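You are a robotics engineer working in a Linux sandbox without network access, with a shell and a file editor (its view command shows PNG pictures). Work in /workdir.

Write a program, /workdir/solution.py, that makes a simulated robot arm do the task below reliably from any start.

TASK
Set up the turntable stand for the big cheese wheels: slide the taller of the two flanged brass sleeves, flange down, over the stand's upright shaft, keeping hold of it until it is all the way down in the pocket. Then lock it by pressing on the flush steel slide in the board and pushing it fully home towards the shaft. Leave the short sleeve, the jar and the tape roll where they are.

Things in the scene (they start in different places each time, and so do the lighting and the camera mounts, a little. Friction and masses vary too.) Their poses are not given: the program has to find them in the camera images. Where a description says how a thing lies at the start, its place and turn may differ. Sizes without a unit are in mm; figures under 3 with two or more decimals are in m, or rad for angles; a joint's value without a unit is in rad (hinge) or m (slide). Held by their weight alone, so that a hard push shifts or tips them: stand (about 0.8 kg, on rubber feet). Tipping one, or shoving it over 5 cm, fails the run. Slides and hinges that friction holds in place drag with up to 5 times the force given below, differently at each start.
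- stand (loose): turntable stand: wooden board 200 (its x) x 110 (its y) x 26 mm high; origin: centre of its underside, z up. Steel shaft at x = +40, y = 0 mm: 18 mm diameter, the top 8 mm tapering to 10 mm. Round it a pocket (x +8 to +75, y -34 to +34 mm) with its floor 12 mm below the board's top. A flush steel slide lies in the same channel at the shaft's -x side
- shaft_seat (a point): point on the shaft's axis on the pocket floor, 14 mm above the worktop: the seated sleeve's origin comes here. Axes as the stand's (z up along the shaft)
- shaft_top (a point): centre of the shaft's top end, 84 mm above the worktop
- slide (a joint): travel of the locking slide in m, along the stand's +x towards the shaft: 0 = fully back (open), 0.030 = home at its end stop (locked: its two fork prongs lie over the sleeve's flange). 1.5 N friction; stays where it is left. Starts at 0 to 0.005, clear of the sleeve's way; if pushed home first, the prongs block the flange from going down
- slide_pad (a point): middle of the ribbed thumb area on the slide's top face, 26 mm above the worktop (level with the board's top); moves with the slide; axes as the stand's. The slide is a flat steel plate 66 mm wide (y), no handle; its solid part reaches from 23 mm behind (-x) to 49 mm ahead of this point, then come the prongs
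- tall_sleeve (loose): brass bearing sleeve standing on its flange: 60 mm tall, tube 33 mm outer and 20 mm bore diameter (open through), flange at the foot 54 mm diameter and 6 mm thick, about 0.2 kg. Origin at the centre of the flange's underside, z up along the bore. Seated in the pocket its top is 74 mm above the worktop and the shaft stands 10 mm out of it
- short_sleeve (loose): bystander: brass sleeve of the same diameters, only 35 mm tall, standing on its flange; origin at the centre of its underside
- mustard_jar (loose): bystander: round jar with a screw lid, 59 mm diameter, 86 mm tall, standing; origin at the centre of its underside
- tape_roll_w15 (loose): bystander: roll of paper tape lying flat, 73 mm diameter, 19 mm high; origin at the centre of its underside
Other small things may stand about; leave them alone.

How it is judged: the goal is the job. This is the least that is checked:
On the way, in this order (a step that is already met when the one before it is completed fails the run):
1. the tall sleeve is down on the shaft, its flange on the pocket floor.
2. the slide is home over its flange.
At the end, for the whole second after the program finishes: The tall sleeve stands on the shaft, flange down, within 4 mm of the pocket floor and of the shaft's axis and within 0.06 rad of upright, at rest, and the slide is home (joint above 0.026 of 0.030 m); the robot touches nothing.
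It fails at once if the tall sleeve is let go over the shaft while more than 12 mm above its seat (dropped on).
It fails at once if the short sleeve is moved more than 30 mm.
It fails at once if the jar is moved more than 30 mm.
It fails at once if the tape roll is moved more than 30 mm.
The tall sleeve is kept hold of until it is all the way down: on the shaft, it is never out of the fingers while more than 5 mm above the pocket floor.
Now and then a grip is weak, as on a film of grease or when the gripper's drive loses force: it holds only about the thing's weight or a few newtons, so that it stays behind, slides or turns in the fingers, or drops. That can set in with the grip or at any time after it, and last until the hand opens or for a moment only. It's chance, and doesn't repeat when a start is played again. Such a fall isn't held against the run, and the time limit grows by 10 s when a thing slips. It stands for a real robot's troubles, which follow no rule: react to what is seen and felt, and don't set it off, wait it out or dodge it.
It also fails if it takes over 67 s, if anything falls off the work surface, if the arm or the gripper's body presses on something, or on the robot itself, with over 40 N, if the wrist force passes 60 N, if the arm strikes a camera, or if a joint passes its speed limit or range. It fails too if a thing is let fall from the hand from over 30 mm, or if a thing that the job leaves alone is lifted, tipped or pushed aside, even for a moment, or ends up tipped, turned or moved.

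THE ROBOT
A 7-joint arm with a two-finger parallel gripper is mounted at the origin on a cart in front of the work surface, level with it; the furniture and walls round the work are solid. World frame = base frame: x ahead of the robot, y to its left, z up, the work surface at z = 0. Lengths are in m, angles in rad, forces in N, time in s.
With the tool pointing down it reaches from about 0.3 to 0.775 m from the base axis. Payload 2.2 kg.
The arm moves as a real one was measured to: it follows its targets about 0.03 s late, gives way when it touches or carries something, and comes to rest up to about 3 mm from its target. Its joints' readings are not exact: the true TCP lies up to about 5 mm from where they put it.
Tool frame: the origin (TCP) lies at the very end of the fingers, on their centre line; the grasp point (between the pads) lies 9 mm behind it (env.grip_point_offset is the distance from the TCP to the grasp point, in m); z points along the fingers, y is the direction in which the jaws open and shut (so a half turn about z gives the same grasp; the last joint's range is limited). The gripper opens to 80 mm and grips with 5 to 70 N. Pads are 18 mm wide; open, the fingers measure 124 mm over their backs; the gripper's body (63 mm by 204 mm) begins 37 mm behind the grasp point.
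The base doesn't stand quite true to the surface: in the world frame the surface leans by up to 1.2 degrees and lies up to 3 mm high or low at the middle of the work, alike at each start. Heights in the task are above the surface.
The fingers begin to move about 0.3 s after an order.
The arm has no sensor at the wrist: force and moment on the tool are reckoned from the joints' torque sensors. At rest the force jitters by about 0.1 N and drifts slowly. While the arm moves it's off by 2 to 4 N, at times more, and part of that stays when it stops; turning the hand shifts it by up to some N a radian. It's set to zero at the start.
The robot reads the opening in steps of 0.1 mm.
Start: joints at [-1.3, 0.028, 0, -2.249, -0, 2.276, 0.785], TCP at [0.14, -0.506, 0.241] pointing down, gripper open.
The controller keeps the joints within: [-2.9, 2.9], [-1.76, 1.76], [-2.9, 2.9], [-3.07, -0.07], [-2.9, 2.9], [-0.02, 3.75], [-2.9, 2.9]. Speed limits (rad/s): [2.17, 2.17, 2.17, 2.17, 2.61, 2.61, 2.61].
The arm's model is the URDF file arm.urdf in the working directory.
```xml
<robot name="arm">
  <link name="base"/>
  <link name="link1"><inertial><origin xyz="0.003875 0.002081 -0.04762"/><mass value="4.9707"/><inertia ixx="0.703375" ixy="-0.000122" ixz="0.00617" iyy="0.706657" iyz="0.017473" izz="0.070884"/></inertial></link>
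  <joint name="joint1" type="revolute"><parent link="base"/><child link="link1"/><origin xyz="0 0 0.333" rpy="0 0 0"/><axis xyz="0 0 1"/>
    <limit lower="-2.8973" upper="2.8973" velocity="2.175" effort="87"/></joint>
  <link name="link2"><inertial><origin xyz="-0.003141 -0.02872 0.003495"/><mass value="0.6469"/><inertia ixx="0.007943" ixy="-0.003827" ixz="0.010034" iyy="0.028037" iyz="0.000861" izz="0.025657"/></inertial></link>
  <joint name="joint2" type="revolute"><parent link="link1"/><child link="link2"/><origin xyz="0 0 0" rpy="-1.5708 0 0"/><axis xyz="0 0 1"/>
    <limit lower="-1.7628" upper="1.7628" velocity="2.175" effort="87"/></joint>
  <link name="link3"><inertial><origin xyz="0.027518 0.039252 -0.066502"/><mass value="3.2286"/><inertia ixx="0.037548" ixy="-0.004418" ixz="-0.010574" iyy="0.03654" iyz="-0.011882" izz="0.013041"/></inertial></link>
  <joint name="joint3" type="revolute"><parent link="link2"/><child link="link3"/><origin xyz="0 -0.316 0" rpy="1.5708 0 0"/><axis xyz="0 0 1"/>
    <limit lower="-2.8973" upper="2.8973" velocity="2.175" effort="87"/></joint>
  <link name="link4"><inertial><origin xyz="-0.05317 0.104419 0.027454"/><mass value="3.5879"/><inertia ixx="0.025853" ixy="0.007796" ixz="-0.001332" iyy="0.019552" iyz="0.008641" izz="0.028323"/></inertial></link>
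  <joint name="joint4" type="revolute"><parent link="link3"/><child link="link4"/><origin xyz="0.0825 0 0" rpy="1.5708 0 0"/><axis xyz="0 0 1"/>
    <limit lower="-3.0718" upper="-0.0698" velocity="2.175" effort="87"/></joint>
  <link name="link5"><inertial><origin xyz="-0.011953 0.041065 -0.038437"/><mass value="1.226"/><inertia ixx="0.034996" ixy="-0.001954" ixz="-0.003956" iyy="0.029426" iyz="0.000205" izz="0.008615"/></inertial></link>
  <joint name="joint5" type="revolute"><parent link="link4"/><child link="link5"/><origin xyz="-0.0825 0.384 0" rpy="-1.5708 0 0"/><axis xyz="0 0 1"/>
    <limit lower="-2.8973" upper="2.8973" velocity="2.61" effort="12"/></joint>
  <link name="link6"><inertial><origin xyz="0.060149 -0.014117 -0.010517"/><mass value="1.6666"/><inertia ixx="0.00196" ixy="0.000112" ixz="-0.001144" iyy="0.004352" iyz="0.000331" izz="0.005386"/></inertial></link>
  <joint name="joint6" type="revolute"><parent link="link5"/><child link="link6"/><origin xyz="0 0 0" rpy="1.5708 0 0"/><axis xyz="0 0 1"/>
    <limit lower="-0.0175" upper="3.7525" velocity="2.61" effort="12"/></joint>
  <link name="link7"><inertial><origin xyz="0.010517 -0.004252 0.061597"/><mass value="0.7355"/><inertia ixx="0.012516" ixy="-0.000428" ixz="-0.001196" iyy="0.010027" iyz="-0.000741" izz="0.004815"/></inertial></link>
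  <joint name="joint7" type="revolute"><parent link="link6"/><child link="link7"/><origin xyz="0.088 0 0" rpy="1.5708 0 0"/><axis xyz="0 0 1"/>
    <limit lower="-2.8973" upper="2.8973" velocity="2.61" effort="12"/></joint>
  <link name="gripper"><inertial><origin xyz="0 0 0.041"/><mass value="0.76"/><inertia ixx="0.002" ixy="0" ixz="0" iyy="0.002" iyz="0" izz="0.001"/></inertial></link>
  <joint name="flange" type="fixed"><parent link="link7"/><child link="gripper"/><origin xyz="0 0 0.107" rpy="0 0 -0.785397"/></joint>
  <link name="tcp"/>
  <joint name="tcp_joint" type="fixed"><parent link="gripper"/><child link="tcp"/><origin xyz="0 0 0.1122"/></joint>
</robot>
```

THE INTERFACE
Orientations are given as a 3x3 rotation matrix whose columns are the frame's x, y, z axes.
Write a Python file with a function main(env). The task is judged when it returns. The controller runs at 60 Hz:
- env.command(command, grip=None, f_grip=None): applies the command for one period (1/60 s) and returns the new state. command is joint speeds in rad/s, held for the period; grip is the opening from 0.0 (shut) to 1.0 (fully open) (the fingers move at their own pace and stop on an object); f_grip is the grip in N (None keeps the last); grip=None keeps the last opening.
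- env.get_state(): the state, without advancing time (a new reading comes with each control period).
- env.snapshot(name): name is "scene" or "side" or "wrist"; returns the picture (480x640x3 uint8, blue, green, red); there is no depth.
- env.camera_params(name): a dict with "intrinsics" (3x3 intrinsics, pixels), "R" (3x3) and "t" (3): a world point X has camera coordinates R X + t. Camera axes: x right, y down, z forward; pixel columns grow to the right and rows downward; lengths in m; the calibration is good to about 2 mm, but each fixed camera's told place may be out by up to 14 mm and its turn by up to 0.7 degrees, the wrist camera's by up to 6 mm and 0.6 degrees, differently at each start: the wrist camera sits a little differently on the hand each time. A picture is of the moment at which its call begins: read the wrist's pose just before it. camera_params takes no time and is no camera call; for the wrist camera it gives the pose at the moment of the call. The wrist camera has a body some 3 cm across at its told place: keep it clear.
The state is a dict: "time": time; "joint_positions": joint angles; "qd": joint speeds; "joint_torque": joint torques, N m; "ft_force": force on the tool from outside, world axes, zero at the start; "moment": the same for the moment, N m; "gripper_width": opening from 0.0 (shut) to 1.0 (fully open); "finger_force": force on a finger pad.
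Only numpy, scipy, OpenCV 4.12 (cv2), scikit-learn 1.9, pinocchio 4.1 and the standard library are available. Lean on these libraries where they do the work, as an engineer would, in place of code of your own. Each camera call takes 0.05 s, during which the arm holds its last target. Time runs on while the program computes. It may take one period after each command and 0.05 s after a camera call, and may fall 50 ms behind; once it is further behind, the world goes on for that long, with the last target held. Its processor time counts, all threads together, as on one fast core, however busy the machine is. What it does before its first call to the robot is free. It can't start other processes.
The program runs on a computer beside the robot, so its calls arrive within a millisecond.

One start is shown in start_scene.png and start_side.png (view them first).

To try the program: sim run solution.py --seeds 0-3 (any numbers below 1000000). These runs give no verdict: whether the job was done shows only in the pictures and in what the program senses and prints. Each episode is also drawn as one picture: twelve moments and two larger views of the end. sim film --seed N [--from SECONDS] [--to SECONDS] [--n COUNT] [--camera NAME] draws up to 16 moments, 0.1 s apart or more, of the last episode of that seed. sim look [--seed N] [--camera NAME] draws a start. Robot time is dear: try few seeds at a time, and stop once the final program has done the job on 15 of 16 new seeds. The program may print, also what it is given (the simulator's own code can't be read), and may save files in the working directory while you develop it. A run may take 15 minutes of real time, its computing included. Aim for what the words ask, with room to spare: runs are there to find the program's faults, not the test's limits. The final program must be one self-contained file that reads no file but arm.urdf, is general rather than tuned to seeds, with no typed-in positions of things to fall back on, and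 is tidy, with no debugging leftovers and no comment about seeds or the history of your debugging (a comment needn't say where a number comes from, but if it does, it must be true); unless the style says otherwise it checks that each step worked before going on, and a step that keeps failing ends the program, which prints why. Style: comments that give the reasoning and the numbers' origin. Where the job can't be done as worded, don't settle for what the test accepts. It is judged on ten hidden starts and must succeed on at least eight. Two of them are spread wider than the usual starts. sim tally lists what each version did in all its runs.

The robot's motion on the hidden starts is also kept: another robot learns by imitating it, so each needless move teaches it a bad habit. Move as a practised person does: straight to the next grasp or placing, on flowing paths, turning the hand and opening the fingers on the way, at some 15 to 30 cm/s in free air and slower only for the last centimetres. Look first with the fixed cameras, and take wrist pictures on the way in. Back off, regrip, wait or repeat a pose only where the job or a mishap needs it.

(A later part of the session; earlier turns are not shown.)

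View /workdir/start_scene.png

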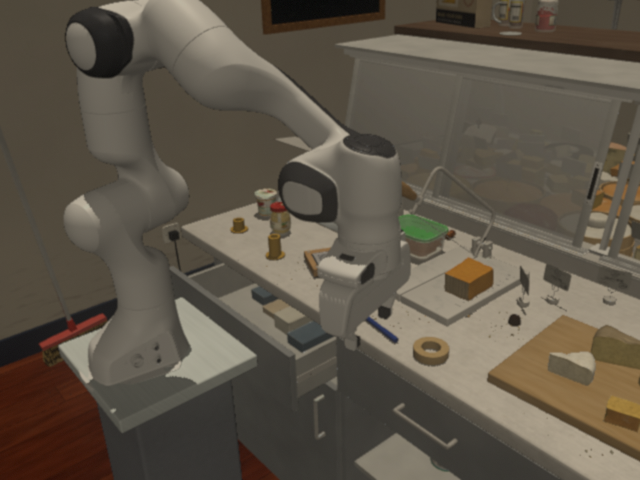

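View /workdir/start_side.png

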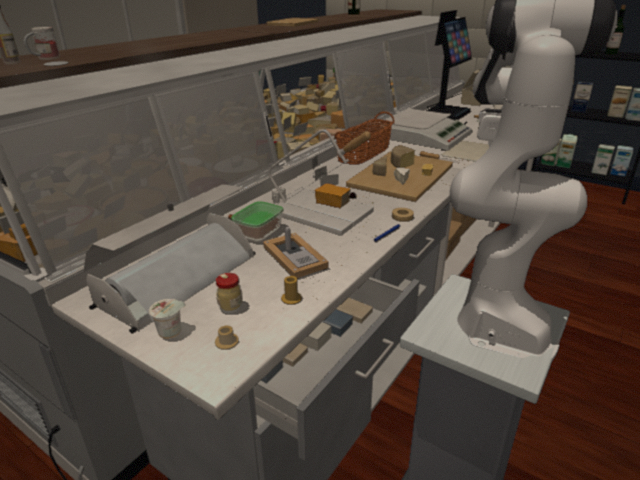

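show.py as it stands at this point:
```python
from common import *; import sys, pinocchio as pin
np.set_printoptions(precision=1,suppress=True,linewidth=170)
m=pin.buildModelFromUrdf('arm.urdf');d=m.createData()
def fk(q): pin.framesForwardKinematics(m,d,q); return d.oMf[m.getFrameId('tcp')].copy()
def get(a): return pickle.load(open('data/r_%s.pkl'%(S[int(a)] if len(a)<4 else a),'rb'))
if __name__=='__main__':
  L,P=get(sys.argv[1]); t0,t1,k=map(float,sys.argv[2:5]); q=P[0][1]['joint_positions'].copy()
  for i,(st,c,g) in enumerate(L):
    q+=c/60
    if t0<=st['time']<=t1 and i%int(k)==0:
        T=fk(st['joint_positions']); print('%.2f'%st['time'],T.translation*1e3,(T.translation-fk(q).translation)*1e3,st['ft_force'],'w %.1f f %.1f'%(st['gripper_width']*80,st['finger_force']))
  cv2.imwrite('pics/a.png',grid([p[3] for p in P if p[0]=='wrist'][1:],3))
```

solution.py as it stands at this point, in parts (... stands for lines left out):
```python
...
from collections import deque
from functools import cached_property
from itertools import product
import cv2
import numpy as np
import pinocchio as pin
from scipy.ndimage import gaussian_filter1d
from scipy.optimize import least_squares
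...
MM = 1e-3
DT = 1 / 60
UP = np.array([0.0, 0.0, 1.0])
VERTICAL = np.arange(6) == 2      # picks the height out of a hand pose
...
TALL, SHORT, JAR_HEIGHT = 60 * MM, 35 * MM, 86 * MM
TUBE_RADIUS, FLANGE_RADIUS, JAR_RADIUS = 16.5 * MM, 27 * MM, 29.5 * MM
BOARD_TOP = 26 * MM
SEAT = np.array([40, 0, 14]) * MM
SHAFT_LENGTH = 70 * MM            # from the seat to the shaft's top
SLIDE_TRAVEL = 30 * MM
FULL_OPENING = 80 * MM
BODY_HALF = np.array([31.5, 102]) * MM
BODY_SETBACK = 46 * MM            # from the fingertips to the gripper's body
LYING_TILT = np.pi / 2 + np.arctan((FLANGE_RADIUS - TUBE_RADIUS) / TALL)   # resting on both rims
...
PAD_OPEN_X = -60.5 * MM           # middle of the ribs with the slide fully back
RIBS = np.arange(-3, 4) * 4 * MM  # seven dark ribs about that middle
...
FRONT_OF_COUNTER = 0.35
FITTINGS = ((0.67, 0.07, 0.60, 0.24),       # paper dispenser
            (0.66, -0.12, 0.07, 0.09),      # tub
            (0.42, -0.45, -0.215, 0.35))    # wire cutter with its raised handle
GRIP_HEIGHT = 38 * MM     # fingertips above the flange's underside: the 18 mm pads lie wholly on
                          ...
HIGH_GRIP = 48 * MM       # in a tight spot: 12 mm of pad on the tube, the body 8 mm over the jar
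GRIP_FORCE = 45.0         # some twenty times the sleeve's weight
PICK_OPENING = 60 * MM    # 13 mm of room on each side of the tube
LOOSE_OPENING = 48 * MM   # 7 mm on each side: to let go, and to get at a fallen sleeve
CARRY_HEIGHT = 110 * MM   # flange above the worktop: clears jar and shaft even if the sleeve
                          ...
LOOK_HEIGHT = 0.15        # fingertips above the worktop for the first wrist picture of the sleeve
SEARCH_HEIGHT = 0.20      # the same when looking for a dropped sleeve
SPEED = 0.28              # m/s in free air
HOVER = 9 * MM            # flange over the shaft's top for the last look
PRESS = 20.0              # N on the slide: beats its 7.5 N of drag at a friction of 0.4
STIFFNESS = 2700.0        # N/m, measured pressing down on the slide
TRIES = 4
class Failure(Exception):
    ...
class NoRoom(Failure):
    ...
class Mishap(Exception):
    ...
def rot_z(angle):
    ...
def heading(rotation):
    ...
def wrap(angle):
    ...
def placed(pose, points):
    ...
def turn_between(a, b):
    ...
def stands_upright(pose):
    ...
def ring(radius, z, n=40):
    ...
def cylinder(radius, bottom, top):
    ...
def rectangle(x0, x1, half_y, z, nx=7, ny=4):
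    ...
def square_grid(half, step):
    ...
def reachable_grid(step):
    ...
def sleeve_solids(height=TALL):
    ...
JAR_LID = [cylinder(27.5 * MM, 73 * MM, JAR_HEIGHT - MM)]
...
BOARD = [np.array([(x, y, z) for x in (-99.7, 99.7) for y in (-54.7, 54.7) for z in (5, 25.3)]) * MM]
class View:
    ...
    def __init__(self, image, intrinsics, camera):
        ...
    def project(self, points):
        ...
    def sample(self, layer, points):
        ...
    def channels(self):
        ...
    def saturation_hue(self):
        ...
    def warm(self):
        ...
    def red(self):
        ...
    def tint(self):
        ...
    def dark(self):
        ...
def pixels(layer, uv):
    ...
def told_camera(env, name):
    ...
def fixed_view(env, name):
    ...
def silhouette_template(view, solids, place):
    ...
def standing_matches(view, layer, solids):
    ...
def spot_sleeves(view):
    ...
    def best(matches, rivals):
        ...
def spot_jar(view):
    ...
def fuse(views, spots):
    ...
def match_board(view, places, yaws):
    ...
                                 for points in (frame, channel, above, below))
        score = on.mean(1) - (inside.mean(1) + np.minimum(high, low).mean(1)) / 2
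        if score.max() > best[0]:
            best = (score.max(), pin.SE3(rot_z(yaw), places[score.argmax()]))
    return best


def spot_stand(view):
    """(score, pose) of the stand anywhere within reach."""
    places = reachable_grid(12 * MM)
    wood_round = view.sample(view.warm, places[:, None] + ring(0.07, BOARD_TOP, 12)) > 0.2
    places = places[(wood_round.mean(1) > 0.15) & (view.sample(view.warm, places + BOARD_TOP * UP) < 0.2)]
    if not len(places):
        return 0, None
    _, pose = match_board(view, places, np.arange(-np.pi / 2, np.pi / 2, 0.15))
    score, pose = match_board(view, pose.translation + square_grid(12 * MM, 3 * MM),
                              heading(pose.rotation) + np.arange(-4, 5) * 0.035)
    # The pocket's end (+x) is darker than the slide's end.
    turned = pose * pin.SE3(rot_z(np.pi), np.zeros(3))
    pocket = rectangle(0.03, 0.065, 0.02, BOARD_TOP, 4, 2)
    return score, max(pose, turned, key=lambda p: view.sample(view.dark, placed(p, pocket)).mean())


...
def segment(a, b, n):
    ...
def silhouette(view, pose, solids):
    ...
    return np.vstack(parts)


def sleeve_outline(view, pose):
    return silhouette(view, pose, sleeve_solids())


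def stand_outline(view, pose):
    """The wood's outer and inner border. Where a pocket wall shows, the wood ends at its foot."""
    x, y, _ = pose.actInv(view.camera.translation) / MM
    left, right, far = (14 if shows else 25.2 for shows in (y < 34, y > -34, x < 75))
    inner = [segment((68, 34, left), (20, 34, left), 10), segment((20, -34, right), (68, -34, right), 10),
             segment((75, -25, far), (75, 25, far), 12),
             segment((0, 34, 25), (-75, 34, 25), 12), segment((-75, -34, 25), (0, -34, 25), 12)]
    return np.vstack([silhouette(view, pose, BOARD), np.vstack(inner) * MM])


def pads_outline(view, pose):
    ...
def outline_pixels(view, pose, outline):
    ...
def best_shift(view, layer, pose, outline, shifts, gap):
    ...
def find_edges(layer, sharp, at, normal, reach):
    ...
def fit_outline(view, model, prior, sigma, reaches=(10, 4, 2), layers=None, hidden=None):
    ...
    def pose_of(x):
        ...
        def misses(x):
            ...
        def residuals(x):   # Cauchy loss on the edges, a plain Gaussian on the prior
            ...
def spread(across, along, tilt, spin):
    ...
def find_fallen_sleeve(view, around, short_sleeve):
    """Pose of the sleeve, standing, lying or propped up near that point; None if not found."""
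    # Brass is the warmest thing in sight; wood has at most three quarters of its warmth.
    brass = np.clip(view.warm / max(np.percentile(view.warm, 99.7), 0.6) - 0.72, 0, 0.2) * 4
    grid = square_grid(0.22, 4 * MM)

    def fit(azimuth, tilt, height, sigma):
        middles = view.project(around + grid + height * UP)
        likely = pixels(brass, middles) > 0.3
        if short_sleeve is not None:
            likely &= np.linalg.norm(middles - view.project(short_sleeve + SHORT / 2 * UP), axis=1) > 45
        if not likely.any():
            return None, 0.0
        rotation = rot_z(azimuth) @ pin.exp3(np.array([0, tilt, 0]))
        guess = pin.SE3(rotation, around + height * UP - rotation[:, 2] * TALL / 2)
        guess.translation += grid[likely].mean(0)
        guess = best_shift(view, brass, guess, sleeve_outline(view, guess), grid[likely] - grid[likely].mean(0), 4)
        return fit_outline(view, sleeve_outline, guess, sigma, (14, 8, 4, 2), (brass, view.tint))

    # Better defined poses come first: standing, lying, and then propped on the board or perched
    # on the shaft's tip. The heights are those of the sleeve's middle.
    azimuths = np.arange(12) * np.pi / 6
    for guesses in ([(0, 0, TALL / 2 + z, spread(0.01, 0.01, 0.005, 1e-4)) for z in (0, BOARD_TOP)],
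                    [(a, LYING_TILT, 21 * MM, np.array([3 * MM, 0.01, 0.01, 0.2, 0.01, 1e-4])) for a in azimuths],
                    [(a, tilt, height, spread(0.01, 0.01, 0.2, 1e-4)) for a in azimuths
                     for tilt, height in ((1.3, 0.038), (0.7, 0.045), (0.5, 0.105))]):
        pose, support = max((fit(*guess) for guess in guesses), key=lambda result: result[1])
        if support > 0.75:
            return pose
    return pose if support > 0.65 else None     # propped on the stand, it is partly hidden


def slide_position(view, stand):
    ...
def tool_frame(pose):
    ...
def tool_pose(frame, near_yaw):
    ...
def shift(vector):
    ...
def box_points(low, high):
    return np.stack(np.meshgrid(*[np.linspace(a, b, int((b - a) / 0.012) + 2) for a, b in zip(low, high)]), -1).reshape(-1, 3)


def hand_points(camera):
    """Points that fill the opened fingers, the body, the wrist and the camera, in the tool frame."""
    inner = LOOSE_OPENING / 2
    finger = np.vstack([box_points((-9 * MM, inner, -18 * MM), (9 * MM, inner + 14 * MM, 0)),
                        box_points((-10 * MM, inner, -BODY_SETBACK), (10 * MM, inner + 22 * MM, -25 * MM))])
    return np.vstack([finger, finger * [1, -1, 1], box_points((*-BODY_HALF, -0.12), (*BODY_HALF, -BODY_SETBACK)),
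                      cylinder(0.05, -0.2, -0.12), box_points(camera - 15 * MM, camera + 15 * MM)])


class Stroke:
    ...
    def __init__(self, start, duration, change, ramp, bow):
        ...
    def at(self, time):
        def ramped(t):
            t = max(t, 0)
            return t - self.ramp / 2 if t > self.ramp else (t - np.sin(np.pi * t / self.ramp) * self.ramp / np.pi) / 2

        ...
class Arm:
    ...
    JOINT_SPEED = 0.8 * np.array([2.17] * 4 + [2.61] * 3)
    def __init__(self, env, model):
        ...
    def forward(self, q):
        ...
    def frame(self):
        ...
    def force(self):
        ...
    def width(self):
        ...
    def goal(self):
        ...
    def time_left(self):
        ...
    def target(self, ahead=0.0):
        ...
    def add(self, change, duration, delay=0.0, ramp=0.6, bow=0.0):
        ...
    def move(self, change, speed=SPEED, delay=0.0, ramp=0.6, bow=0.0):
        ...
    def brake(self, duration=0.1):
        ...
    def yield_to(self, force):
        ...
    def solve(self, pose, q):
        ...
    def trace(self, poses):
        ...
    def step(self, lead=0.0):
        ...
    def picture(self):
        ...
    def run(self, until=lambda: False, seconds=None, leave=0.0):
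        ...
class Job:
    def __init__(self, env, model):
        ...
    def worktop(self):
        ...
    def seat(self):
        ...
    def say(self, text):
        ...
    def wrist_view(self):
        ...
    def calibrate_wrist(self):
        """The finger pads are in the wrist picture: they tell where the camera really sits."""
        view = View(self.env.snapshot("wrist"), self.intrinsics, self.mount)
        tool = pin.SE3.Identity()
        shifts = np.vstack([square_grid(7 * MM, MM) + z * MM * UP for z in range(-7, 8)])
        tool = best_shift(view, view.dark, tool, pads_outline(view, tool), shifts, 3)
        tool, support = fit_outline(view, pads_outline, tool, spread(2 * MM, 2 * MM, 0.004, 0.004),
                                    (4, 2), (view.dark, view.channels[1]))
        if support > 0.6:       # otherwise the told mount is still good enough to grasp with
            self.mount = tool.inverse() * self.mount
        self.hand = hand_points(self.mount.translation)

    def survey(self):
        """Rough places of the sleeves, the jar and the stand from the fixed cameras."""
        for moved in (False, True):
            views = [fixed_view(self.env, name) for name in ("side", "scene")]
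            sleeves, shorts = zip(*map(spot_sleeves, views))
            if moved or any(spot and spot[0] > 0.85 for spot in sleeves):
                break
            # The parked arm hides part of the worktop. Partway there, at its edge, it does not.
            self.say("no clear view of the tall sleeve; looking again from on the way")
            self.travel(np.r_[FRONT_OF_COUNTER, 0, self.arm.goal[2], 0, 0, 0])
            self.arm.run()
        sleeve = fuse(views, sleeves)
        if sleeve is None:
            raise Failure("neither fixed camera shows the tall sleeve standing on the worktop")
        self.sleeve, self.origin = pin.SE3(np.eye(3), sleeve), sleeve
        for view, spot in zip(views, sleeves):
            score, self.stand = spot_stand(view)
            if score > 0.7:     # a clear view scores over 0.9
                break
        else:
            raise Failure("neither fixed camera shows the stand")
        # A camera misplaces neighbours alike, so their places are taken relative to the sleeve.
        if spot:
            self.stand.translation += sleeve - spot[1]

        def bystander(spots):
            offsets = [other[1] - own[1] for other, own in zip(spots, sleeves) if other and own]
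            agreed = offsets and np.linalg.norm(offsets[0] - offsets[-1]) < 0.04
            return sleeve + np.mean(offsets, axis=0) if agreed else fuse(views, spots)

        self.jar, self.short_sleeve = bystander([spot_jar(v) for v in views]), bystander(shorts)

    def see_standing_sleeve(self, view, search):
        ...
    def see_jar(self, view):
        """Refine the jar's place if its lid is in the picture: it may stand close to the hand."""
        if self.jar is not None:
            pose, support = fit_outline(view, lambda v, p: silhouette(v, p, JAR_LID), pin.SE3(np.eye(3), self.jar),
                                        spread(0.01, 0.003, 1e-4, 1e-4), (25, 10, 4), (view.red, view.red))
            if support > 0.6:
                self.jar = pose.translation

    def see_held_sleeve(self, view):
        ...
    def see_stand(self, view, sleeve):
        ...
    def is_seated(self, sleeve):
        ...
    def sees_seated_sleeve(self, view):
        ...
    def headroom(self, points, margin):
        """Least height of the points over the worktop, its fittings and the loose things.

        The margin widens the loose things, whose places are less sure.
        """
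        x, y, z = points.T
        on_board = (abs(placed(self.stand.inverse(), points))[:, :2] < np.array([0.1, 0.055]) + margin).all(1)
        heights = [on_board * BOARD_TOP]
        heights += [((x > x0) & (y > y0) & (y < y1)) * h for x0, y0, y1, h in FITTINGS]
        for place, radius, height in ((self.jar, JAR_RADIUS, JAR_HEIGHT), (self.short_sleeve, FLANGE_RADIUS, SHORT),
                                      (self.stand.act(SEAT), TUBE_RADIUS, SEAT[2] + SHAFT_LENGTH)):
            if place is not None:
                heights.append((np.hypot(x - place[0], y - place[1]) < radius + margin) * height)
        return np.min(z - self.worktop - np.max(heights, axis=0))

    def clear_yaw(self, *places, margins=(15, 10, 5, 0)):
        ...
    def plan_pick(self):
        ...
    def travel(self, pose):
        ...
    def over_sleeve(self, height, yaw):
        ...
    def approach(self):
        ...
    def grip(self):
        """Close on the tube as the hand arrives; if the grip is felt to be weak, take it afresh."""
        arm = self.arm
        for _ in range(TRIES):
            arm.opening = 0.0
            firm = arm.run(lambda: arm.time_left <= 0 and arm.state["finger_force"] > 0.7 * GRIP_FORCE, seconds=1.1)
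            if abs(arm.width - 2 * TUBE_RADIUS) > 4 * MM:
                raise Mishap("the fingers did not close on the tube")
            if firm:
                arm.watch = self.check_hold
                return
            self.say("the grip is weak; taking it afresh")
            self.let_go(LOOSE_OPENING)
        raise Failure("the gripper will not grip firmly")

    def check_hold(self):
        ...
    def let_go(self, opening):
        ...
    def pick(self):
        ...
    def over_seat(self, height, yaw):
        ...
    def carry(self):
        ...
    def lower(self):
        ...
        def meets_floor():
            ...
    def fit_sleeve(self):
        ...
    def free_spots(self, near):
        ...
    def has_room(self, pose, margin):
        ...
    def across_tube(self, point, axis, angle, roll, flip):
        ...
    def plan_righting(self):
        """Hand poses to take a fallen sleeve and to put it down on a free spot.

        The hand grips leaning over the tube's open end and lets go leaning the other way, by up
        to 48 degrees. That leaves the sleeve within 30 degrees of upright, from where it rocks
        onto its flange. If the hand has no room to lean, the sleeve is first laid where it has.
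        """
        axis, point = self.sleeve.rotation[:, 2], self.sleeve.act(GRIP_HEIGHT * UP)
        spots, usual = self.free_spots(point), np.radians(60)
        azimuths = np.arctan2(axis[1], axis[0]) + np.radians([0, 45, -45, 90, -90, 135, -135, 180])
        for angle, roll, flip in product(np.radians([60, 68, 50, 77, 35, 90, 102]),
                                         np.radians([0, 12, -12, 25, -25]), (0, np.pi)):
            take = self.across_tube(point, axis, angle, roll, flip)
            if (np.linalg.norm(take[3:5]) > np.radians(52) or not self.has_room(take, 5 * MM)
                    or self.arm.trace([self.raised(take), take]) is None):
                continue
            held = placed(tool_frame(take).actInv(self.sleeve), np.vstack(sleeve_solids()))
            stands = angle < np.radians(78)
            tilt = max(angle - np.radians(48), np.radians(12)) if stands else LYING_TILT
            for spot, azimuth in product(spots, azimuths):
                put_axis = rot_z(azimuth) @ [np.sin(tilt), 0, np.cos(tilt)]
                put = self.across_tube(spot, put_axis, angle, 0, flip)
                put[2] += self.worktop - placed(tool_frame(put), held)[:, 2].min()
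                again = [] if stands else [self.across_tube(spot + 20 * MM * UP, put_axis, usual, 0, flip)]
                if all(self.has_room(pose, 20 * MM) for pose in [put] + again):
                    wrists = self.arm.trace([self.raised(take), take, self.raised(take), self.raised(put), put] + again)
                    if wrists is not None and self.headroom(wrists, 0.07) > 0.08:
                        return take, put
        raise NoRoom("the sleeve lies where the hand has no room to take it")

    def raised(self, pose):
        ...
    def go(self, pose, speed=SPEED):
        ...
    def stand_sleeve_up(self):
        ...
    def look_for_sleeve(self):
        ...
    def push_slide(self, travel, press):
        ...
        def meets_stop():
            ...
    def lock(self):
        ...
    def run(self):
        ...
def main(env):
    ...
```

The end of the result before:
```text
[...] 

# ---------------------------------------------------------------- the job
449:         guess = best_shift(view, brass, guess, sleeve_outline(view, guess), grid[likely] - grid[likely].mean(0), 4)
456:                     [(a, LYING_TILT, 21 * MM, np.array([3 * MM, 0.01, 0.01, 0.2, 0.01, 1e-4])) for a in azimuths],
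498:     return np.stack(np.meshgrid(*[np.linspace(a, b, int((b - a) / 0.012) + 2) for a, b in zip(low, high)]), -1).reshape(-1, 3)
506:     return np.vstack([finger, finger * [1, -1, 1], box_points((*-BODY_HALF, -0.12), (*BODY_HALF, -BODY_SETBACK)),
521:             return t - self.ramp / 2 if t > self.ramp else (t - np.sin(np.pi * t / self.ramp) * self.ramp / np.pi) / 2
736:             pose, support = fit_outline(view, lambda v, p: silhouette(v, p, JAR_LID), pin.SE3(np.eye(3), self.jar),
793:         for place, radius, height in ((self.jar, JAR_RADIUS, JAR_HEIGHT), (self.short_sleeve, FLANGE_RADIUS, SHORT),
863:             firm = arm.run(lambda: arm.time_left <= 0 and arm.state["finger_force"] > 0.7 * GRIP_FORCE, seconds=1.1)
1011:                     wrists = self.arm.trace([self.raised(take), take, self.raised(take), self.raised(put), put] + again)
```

```bash
cd /workdir; python - <<'E'
s=open('solution.py').read()
def rep(a,b):
    global s
    assert s.count(a)==1,a
    s=s.replace(a,b)
def between(a,b,new):
    global s
    i=s.index(a); j=s.index(b,i); s=s[:i]+new+s[j:]
between("    # The pocket's end (+x) is darker","\n\n# ------",'''    turned = pose * pin.SE3(rot_z(np.pi), np.zeros(3))
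    return score, max(pose, turned, key=lambda candidate: pocket_darkness(view, candidate))
''')
rep("def spot_stand(view):",'''def pocket_darkness(view, stand):
    """How much darker the channel's +x end is than the wood beside it, which shares its shadows.

    The pocket is darker than the wood and the steel slide is not, so this tells the ends apart.
    """
    channel, rails = rectangle(0.03, 0.065, 0.02, BOARD_TOP, 4, 2), rectangle(0.03, 0.065, 0.045, BOARD_TOP, 4, 0)
    inside, beside = (np.median(view.sample(view.dark, placed(stand, points))) for points in (channel, rails))
    return inside - beside


def spot_stand(view):''')
between("        for moved in (False, True):","        # A camera misplaces",'''        for moved in (False, True):
            views = [fixed_view(self.env, name) for name in ("side", "scene")]
            sleeves, shorts = zip(*map(spot_sleeves, views))
            for view, spot in zip(views, sleeves):
                score, self.stand = spot_stand(view)
                if score > 0.7:     # a clear view scores over 0.9
                    break
            if moved or score > 0.7 and any(seen and seen[0] > 0.85 for seen in sleeves):
                break
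            # The parked arm hides part of the worktop; further along its way it does not.
            self.say("no clear view of the sleeve or the stand; looking again from on the way")
            self.travel(np.r_[FRONT_OF_COUNTER, 0, self.arm.goal[2], 0, 0, 0])
            self.arm.run()
        sleeve = fuse(views, sleeves)
        if sleeve is None or score <= 0.7:
            raise Failure("the fixed cameras do not show both the tall sleeve and the stand")
        self.sleeve, self.origin = pin.SE3(np.eye(3), sleeve), sleeve
''')
rep("otherwise the told mount is still good enough to grasp with","otherwise the told mount has to do")
rep("""        guess = pin.SE3(rotation, around + height * UP - rotation[:, 2] * TALL / 2)
        guess.translation += grid[likely].mean(0)
        guess = best_shift(view, brass, guess, sleeve_outline(view, guess), grid[likely] - grid[likely].mean(0), 4)
""","""        centre = grid[likely].mean(0)
        guess = pin.SE3(rotation, around + centre + height * UP - rotation[:, 2] * TALL / 2)
        guess = best_shift(view, brass, guess, sleeve_outline(view, guess), grid[likely] - centre, 4)
""")
rep("""[(a, LYING_TILT, 21 * MM, np.array([3 * MM, 0.01, 0.01, 0.2, 0.01, 1e-4])) for a""","""[(a, LYING_TILT, 21 * MM, lying) for a""")
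rep("    azimuths = np.arange(12) * np.pi / 6\n","    azimuths = np.arange(12) * np.pi / 6\n    lying = np.array([3 * MM, 0.01, 0.01, 0.2, 0.01, 1e-4])     # its x is about vertical then\n")
rep("""    return np.stack(np.meshgrid(*[np.linspace(a, b, int((b - a) / 0.012) + 2) for a, b in zip(low, high)]), -1).reshape(-1, 3)
""","""    axes = [np.linspace(a, b, int((b - a) / (12 * MM)) + 2) for a, b in zip(low, high)]
    return np.array(list(product(*axes)))
""")
rep("""    return np.vstack([finger, finger * [1, -1, 1], box_points((*-BODY_HALF, -0.12), (*BODY_HALF, -BODY_SETBACK)),
                      cylinder(0.05, -0.2, -0.12), box_points(camera - 15 * MM, camera + 15 * MM)])
""","""    body = box_points((*-BODY_HALF, -0.12), (*BODY_HALF, -BODY_SETBACK))
    return np.vstack([finger, finger * [1, -1, 1], body, cylinder(0.05, -0.2, -0.12),
                      box_points(camera - 15 * MM, camera + 15 * MM)])
""")
rep("""            t = max(t, 0)
            return t - self.ramp / 2 if t > self.ramp else (t - np.sin(np.pi * t / self.ramp) * self.ramp / np.pi) / 2
""","""            rising = np.clip(t, 0, self.ramp)
            return (rising - np.sin(np.pi * rising / self.ramp) * self.ramp / np.pi) / 2 + max(t - self.ramp, 0)
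""")
rep("""            pose, support = fit_outline(view, lambda v, p: silhouette(v, p, JAR_LID), pin.SE3(np.eye(3), self.jar),
""","""            pose, support = fit_outline(view, lid_outline, pin.SE3(np.eye(3), self.jar),
""")
rep("def stand_outline(","def lid_outline(view, pose):\n    return silhouette(view, pose, JAR_LID)\n\n\ndef stand_outline(")
rep("""((self.jar, JAR_RADIUS, JAR_HEIGHT), (self.short_sleeve, FLANGE_RADIUS, SHORT),
""","""((self.jar, JAR_RADIUS, JAR_HEIGHT),
                                      (self.short_sleeve, FLANGE_RADIUS, SHORT),
""")
rep("""> 0.7 * GRIP_FORCE, seconds=1.1)""","""> 0.7 * GRIP_FORCE,
                           seconds=1.1)""")
rep("""                    wrists = self.arm.trace([self.raised(take), take, self.raised(take), self.raised(put), put] + again)
""","""                    route = [self.raised(take), take, self.raised(take), self.raised(put), put]
                    wrists = self.arm.trace(route + again)
""")
open('solution.py','w').write(s)
E
cat > t11.py <<'E'
from show import *; import solution as so, glob
exec(open('t9.py').read().split('for a in')[0]); R=[]
for f in sorted(glob.glob('data/r_*')):
  L,P=pickle.load(open(f,'rb')); e=E(P); v=so.fixed_view(e,'side'); sc,T=so.spot_stand(v); U=T*pin.SE3(so.rot_z(np.pi),np.zeros(3))
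  t,s=so.spot_sleeves(v); R.append([sc,so.heading(T.rotation),so.pocket_darkness(v,T),so.pocket_darkness(v,U),t[0],s[0]])
R=np.array(R); np.set_printoptions(precision=2); print(len(R),R.min(0),R.max(0),(R[:,2]-R[:,3]).min())
E
python t11.py && sim run solution.py --seeds 200-215 > /tmp/o.txt; grep -v -e printed -e drawn /tmp/o.txt | sed 's/peaks (forces.*limit)//; s/of it while the program//' | paste - - - - | cut -c1-190; grep drawn /tmp/o.txt | head -1
```

```text
seed 22: ran (20.59 s, 0.39 s  computed)	  : {'wrist_N': 32.11, 'joint_speed': 0.36}	    id 421d9b	    fault multi
      0.0 s  DBG mount [-1.8  0.6  2. ] 1.00	      0.0 s  no clear view of the tall sleeve; looking again from on the way	      4.7 s  DBG sleeve [531.9 272.1  -2.7] [ 1.9  0.1 -2.7] 1.00	  
      5.3 s  DBG sleeve [532.5 272.9  -1.4] [0.5 0.8 1.3] 1.00	      6.8 s  DBG grip 34.5 5.0	      6.8 s  the grip is weak; taking it afresh	      7.7 s  DBG grip 33.6 45.0
      9.3 s  DBG held [ 0.4  0.1 38.3] [-0.  -0.1] 0.95	      9.3 s  DBG stand [551.2  -9.3  81.5] [-0.3  0.2] 0.157 0.87	      9.3 s  DBG corr [ 13.   -8.2 -16.6  -1.1  -4.9   8.2]	      9.
      9.9 s  DBG stand [550.4 -10.5  82.2] [-0.4  0.2] 0.161 0.82	      9.9 s  DBG corr [-1.  -1.3  0.8  0.2 -1.5  0. ]	     10.7 s  DBG held [ 0.3  0.1 38.3] [ 0.  -0.2] 0.88	     10.7 s  D
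     10.7 s  the sleeve stuck before it was down; drawing it off to aim again	     10.9 s  DBG held [ 0.3  0.1 38.3] [ 0.  -0.2] 0.88	     10.9 s  DBG stand [550.5 -10.5  81.6] [-0.5  0.2] 0
     11.4 s  DBG held [ 0.4  0.1 38.4] [ 0.  -0.2] 0.96	     11.4 s  DBG stand [550.6 -10.5  82.4] [-0.5  0.3] 0.161 0.84	     11.4 s  DBG corr [-0.   0.   0.9 -0.8  0.8 -0. ]	     13.2 s  D
     13.2 s  DBG seat [-0.2 -0.2  0.9]	     13.6 s  the sleeve is seated	     14.8 s  DBG touch [-57.6  -0.4  25.6]	     15.5 s  DBG stop 15.6 drag 2.0
     16.4 s  DBG stand [550.5 -10.8  82.3] [-0.9 -0.2] 0.161 0.91	     16.4 s  DBG seated support 0.95	     16.4 s  DBG seat [-0.1 -0.6  0.4]	     16.4 s  the slide stopped at 21.3 mm; pushi
     17.8 s  DBG touch [-39.3  -0.6  26.5]	     18.3 s  DBG stop 6.4 drag 2.9	     19.2 s  DBG stand [550.5 -11.3  82.3] [-1.  -0.5] 0.161 0.88	     19.2 s  DBG seated support 0.80
     19.2 s  DBG seat [-0.1 -0.5 -0.3]	     19.2 s  the slide is home, at 30.0 mm	seed 7: ran (40.36 s, 2.23 s  computed)	  : {'wrist_N': 25.14, 'joint_speed': 0.78}
    id 9aeea7	    fault 2.3	      0.0 s  DBG mount [ 0.8 -1.8 -1.2] 1.00	      4.4 s  DBG sleeve [454.5 471.2  -5. ] [-10.3  -5.2  -5. ] 1.00
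      4.4 s  DBG jar [0. 0. 0.] 0.00	      5.1 s  DBG sleeve [455.2 471.8  -3.4] [0.7 0.7 1.7] 1.00	      6.1 s  DBG grip 32.6 45.0	      8.4 s  DBG held [ 1.4  0.1 37.8] [ 0. -0.] 0.93
      8.4 s  DBG stand [549.3  14.6  81.3] [-0.1  0. ] -0.268 0.92	      8.4 s  DBG corr [ -2.6   1.7 -14.9  -0.4  -3.   57.4]	      8.7 s  the sleeve slipped out of the fingers	     10.3 s 
     10.3 s  DBG seated support 0.00	    DBG fallen 0.26 [551.1  58.5  -6.5] [ -0.  -0. 100.]	    DBG fallen 0.37 [544.   90.7  23.1] [ -2.5 -98.5 -17. ]	    DBG fallen 0.7 [550.2  32.1  38.
     11.3 s  DBG stand [549.   13.8  81. ] [-0.  -0.1] -0.265 0.94	     11.3 s  DBG seated support 0.00	    DBG fallen 0.24 [551.8  58.4  -5.5] [ -0.   0. 100.]	    DBG fallen 0.37 [545.7  9
    DBG fallen 0.71 [550.6  31.9  39.7] [ 6.5 95.6 28.5]	     11.3 s  the sleeve has fallen over; standing it up	     11.3 s  DBG plan [ 553.    67.1   45.7 -233.7   15.9 1502.9] [ 467.2  38
    DBG fallen 1.0 [472.2 394.1  -9.4] [ -0.3   0.  100. ]	     30.0 s  DBG sleeve [467.6 390.7  -2.7] [-4.6 -3.4  6.7] 1.00	     31.1 s  DBG grip 33.1 44.2	     33.1 s  DBG held [ 0.8  0.2 
     33.1 s  DBG stand [549.3  15.   81.4] [-0.2  0. ] -0.266 0.93	     33.1 s  DBG corr [ -0.5   1.6 -16.5  -1.1  -2.6  -0.8]	     33.6 s  DBG held [ 0.9  0.1 38. ] [ 0.1 -0. ] 0.98	     33
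     33.6 s  DBG corr [ 0.1 -1.5  0.5  0.5  1.6  0. ]	     35.4 s  DBG held [ 0.9  0.1 37.7] [ 0.1 -0. ] 1.00	     35.4 s  DBG seat [ 0.8 -0.2  1.4]	     35.8 s  the sleeve is seated
     36.9 s  DBG touch [-57.8  -0.2  25.2]	     38.0 s  DBG stop 28.1 drag 1.4	     39.0 s  DBG stand [549.9  12.9  81.3] [-0.4 -0.3] -0.265 0.85	     39.0 s  DBG seated support 0.79
     39.0 s  DBG seat [-0.6 -0.2  0.1]	     39.0 s  the slide is home, at 30.0 mm	seed 0: ran (19.37 s, 0.33 s  computed)	  : {'wrist_N': 25.89, 'joint_speed': 0.38}
    id 43f779	    fault 0.3	      0.0 s  DBG mount [-2.5  2.  -1.4] 1.00	      4.3 s  DBG sleeve [487.9 431.5  -3.3] [-8.  -1.1 -3.3] 1.00
      4.3 s  DBG jar [0. 0. 0.] 0.00	      5.0 s  DBG sleeve [488.3 432.1  -2.1] [0.4 0.6 1.2] 1.00	      6.0 s  DBG grip 33.5 45.2	      6.6 s  the sleeve slipped out of the fingers
    DBG fallen 1.0 [499.8 432.9  -5.3] [ -0.2  -0.2 100. ]	      9.1 s  DBG sleeve [500.  431.7  -1.8] [ 0.2 -1.2  3.6] 1.00	     10.1 s  DBG grip 33.5 45.1	     12.1 s  DBG held [ 0.7  0.1 
     12.1 s  DBG stand [518.4  45.6  80.6] [-0.2  0.2] -0.483 0.95	     12.1 s  DBG corr [  8.8 -14.2 -16.9  -5.2  -3.8  72.4]	     12.6 s  DBG held [ 0.8 -0.1 38.2] [0.1 0.3] 0.91	     12.6
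     12.6 s  DBG corr [-0.3 -1.2  1.1 -2.1  1.8 -0. ]	     14.4 s  DBG held [ 0.8 -0.2 38. ] [0.2 0.4] 1.00	     14.4 s  DBG seat [ 0.8 -0.5  1.7]	     14.8 s  the sleeve is seated
     15.9 s  DBG touch [-57.8   0.1  25.4]	     17.1 s  DBG stop 28.1 drag 2.6	     18.0 s  DBG stand [517.9  42.8  81.2] [-0.5 -0.3] -0.480 0.88	     18.0 s  DBG seated support 0.81
     18.0 s  DBG seat [-0.5  0.7  1.1]	     18.0 s  the slide is home, at 30.0 mm	seed 18: ran (19.13 s, 0.38 s  computed)	  : {'wrist_N': 24.85, 'joint_speed': 0.33}
    id 9abcc1	    fault 1.2	      0.0 s  DBG mount [-2.8  0.8 -4. ] 1.00	      3.8 s  DBG sleeve [443.8 262.9  -4.6] [-17.1   5.4  -4.6] 1.00
      3.8 s  DBG jar [-2.7 -3.   1.6] 0.73	      4.4 s  DBG sleeve [444.3 262.5  -3.1] [ 0.6 -0.4  1.4] 1.00	      5.5 s  DBG grip 32.2 45.0	      6.9 s  the sleeve slipped out of the finger
      8.6 s  DBG stand [545.4 -35.   80.4] [-0.3 -0. ] -0.418 0.97	      8.6 s  DBG seated support 0.00	    DBG fallen 1.0 [501.5 133.3  -6.3] [ -0.2  -0.1 100. ]	      9.6 s  DBG sleeve [50
     10.7 s  DBG grip 33.6 45.1	     11.9 s  DBG held [ 0.5  0.  37.4] [0.1 0.1] 0.98	     11.9 s  DBG stand [545.5 -34.5  80.9] [-0.4 -0.1] -0.419 0.93	     11.9 s  DBG corr [ -0.4   0.8 -1
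     12.4 s  DBG held [ 0.6 -0.  37.2] [0.1 0.1] 0.96	     12.4 s  DBG stand [545.8 -34.6  82. ] [-0.5 -0.1] -0.416 0.84	     12.4 s  DBG corr [ 0.   0.   0.9 -1.  -2.2 -0. ]	     14.2 s  DB
     14.2 s  DBG seat [ 0.3 -0.1  1.7]	     14.7 s  the sleeve is seated	     15.8 s  DBG touch [-58.   -0.   26.1]	     16.8 s  DBG stop 26.0 drag 1.6
     17.8 s  DBG stand [545.5 -35.8  81.8] [-0.7 -0.4] -0.417 0.88	     17.8 s  DBG seated support 0.81	     17.8 s  DBG seat [-0.3  0.4  0.8]	     17.8 s  the slide is home, at 30.0 mm
seed 23: ran (20.31 s, 0.38 s  computed)	  : {'wrist_N': 25.0, 'joint_speed': 0.52}	    id 5b3625	    fault 1.6
      0.0 s  DBG mount [-0.4  0.3 -4.8] 1.00	      4.4 s  DBG sleeve [488.9 435.1  -4.5] [-5.9 -0.9 -4.5] 1.00	      4.4 s  DBG jar [-0.7 -4.4 -0.4] 1.00	      5.1 s  DBG sleeve [489.5 435.7
      6.1 s  DBG grip 32.3 45.0	      7.9 s  the sleeve slipped out of the fingers	      9.6 s  DBG stand [546.9  45.2  80.9] [-0.1  0.1] -0.385 0.99	      9.6 s  DBG seated support 0.00
    DBG fallen 1.0 [556.7 173.9  -4.9] [ -0.   0. 100.]	     10.9 s  DBG sleeve [557.2 173.7  -1.5] [ 0.5 -0.2  3.4] 1.00	     11.9 s  DBG grip 32.1 45.0	     13.1 s  DBG held [ 0.8  0.3 38.
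     13.1 s  DBG stand [547.4  47.6  81.6] [-0.   0.3] -0.393 0.92	     13.1 s  DBG corr [ -0.1   3.1 -16.2  -4.9   1.6  -7.4]	     13.6 s  DBG held [ 1.   0.1 38.1] [0.1 0.3] 0.91	     13.6
     13.6 s  DBG corr [ 0.2 -1.9  0.7 -1.6  3.2  0. ]	     15.3 s  DBG held [ 1.1  0.  38. ] [0.1 0.4] 0.98	     15.3 s  DBG seat [0.  0.1 0.6]	     15.8 s  the sleeve is seated
     17.0 s  DBG touch [-57.8  -0.1  24.8]	     18.0 s  DBG stop 25.3 drag 1.8	     19.0 s  DBG stand [547.3  44.6  81.5] [-0.4 -0.1] -0.384 0.89	     19.0 s  DBG seated support 0.78
     19.0 s  DBG seat [-0.2  0.5  0.3]	     19.0 s  the slide is home, at 30.0 mm	seed 12: ran (16.14 s, 0.42 s  computed)	  : {'wrist_N': 25.57, 'joint_speed': 0.43}
    id daa15a	    fault 3.2	      0.0 s  DBG mount [ 2.6 -0.4 -3.2] 1.00	      4.3 s  DBG sleeve [558.8 363.3  -3.7] [-12.1   1.1  -3.7] 1.00
      4.3 s  DBG jar [-5.6 -0.5  1.5] 0.95	      5.0 s  DBG sleeve [559.4 363.4  -1.6] [0.6 0.2 2.1] 1.00	      6.0 s  DBG grip 33.5 45.1	      7.9 s  DBG held [ 1.   0.1 37.7] [0.  0.1] 0.8
      7.9 s  DBG stand [551.8  -0.5  80.9] [-0.   0.1] -0.325 0.91	      7.9 s  DBG corr [ -2.7  -2.1 -16.8  -3.7  -1.   10.8]	      8.4 s  DBG held [ 1.1 -0.  37.7] [0.1 0.2] 0.85	      8.4
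      8.4 s  DBG corr [-0.2 -1.4  0.9 -1.9  0.   0. ]	      9.4 s  the sleeve slipped out of the fingers	     11.1 s  DBG stand [551.8  -2.8  80.7] [-0.3  0.1] -0.325 0.99	     11.1 s  DBG s
     11.1 s  DBG seat [1.4 0.4 3.3]	     11.1 s  the sleeve is seated	     12.8 s  DBG touch [-57.9  -0.1  27. ]	     13.8 s  DBG stop 24.5 drag 5.5
     14.8 s  DBG stand [551.6  -4.7  81.4] [-0.6 -0.3] -0.326 0.84	     14.8 s  DBG seated support 0.78	     14.8 s  DBG seat [0.7 0.3 1.2]	     14.8 s  the slide is home, at 29.8 mm
6 run			
seed 0 drawn, picture: /workdir/pics/film_90_0.png
Traceback (most recent call last):
  File "/workdir/t11.py", line 5, in <module>
    t,s=so.spot_sleeves(v); R.append([sc,so.heading(T.rotation),so.pocket_darkness(v,T),so.pocket_darkness(v,U),t[0],s[0]])
                                                                                                                ~^^^
TypeError: 'NoneType' object is not subscriptable
```

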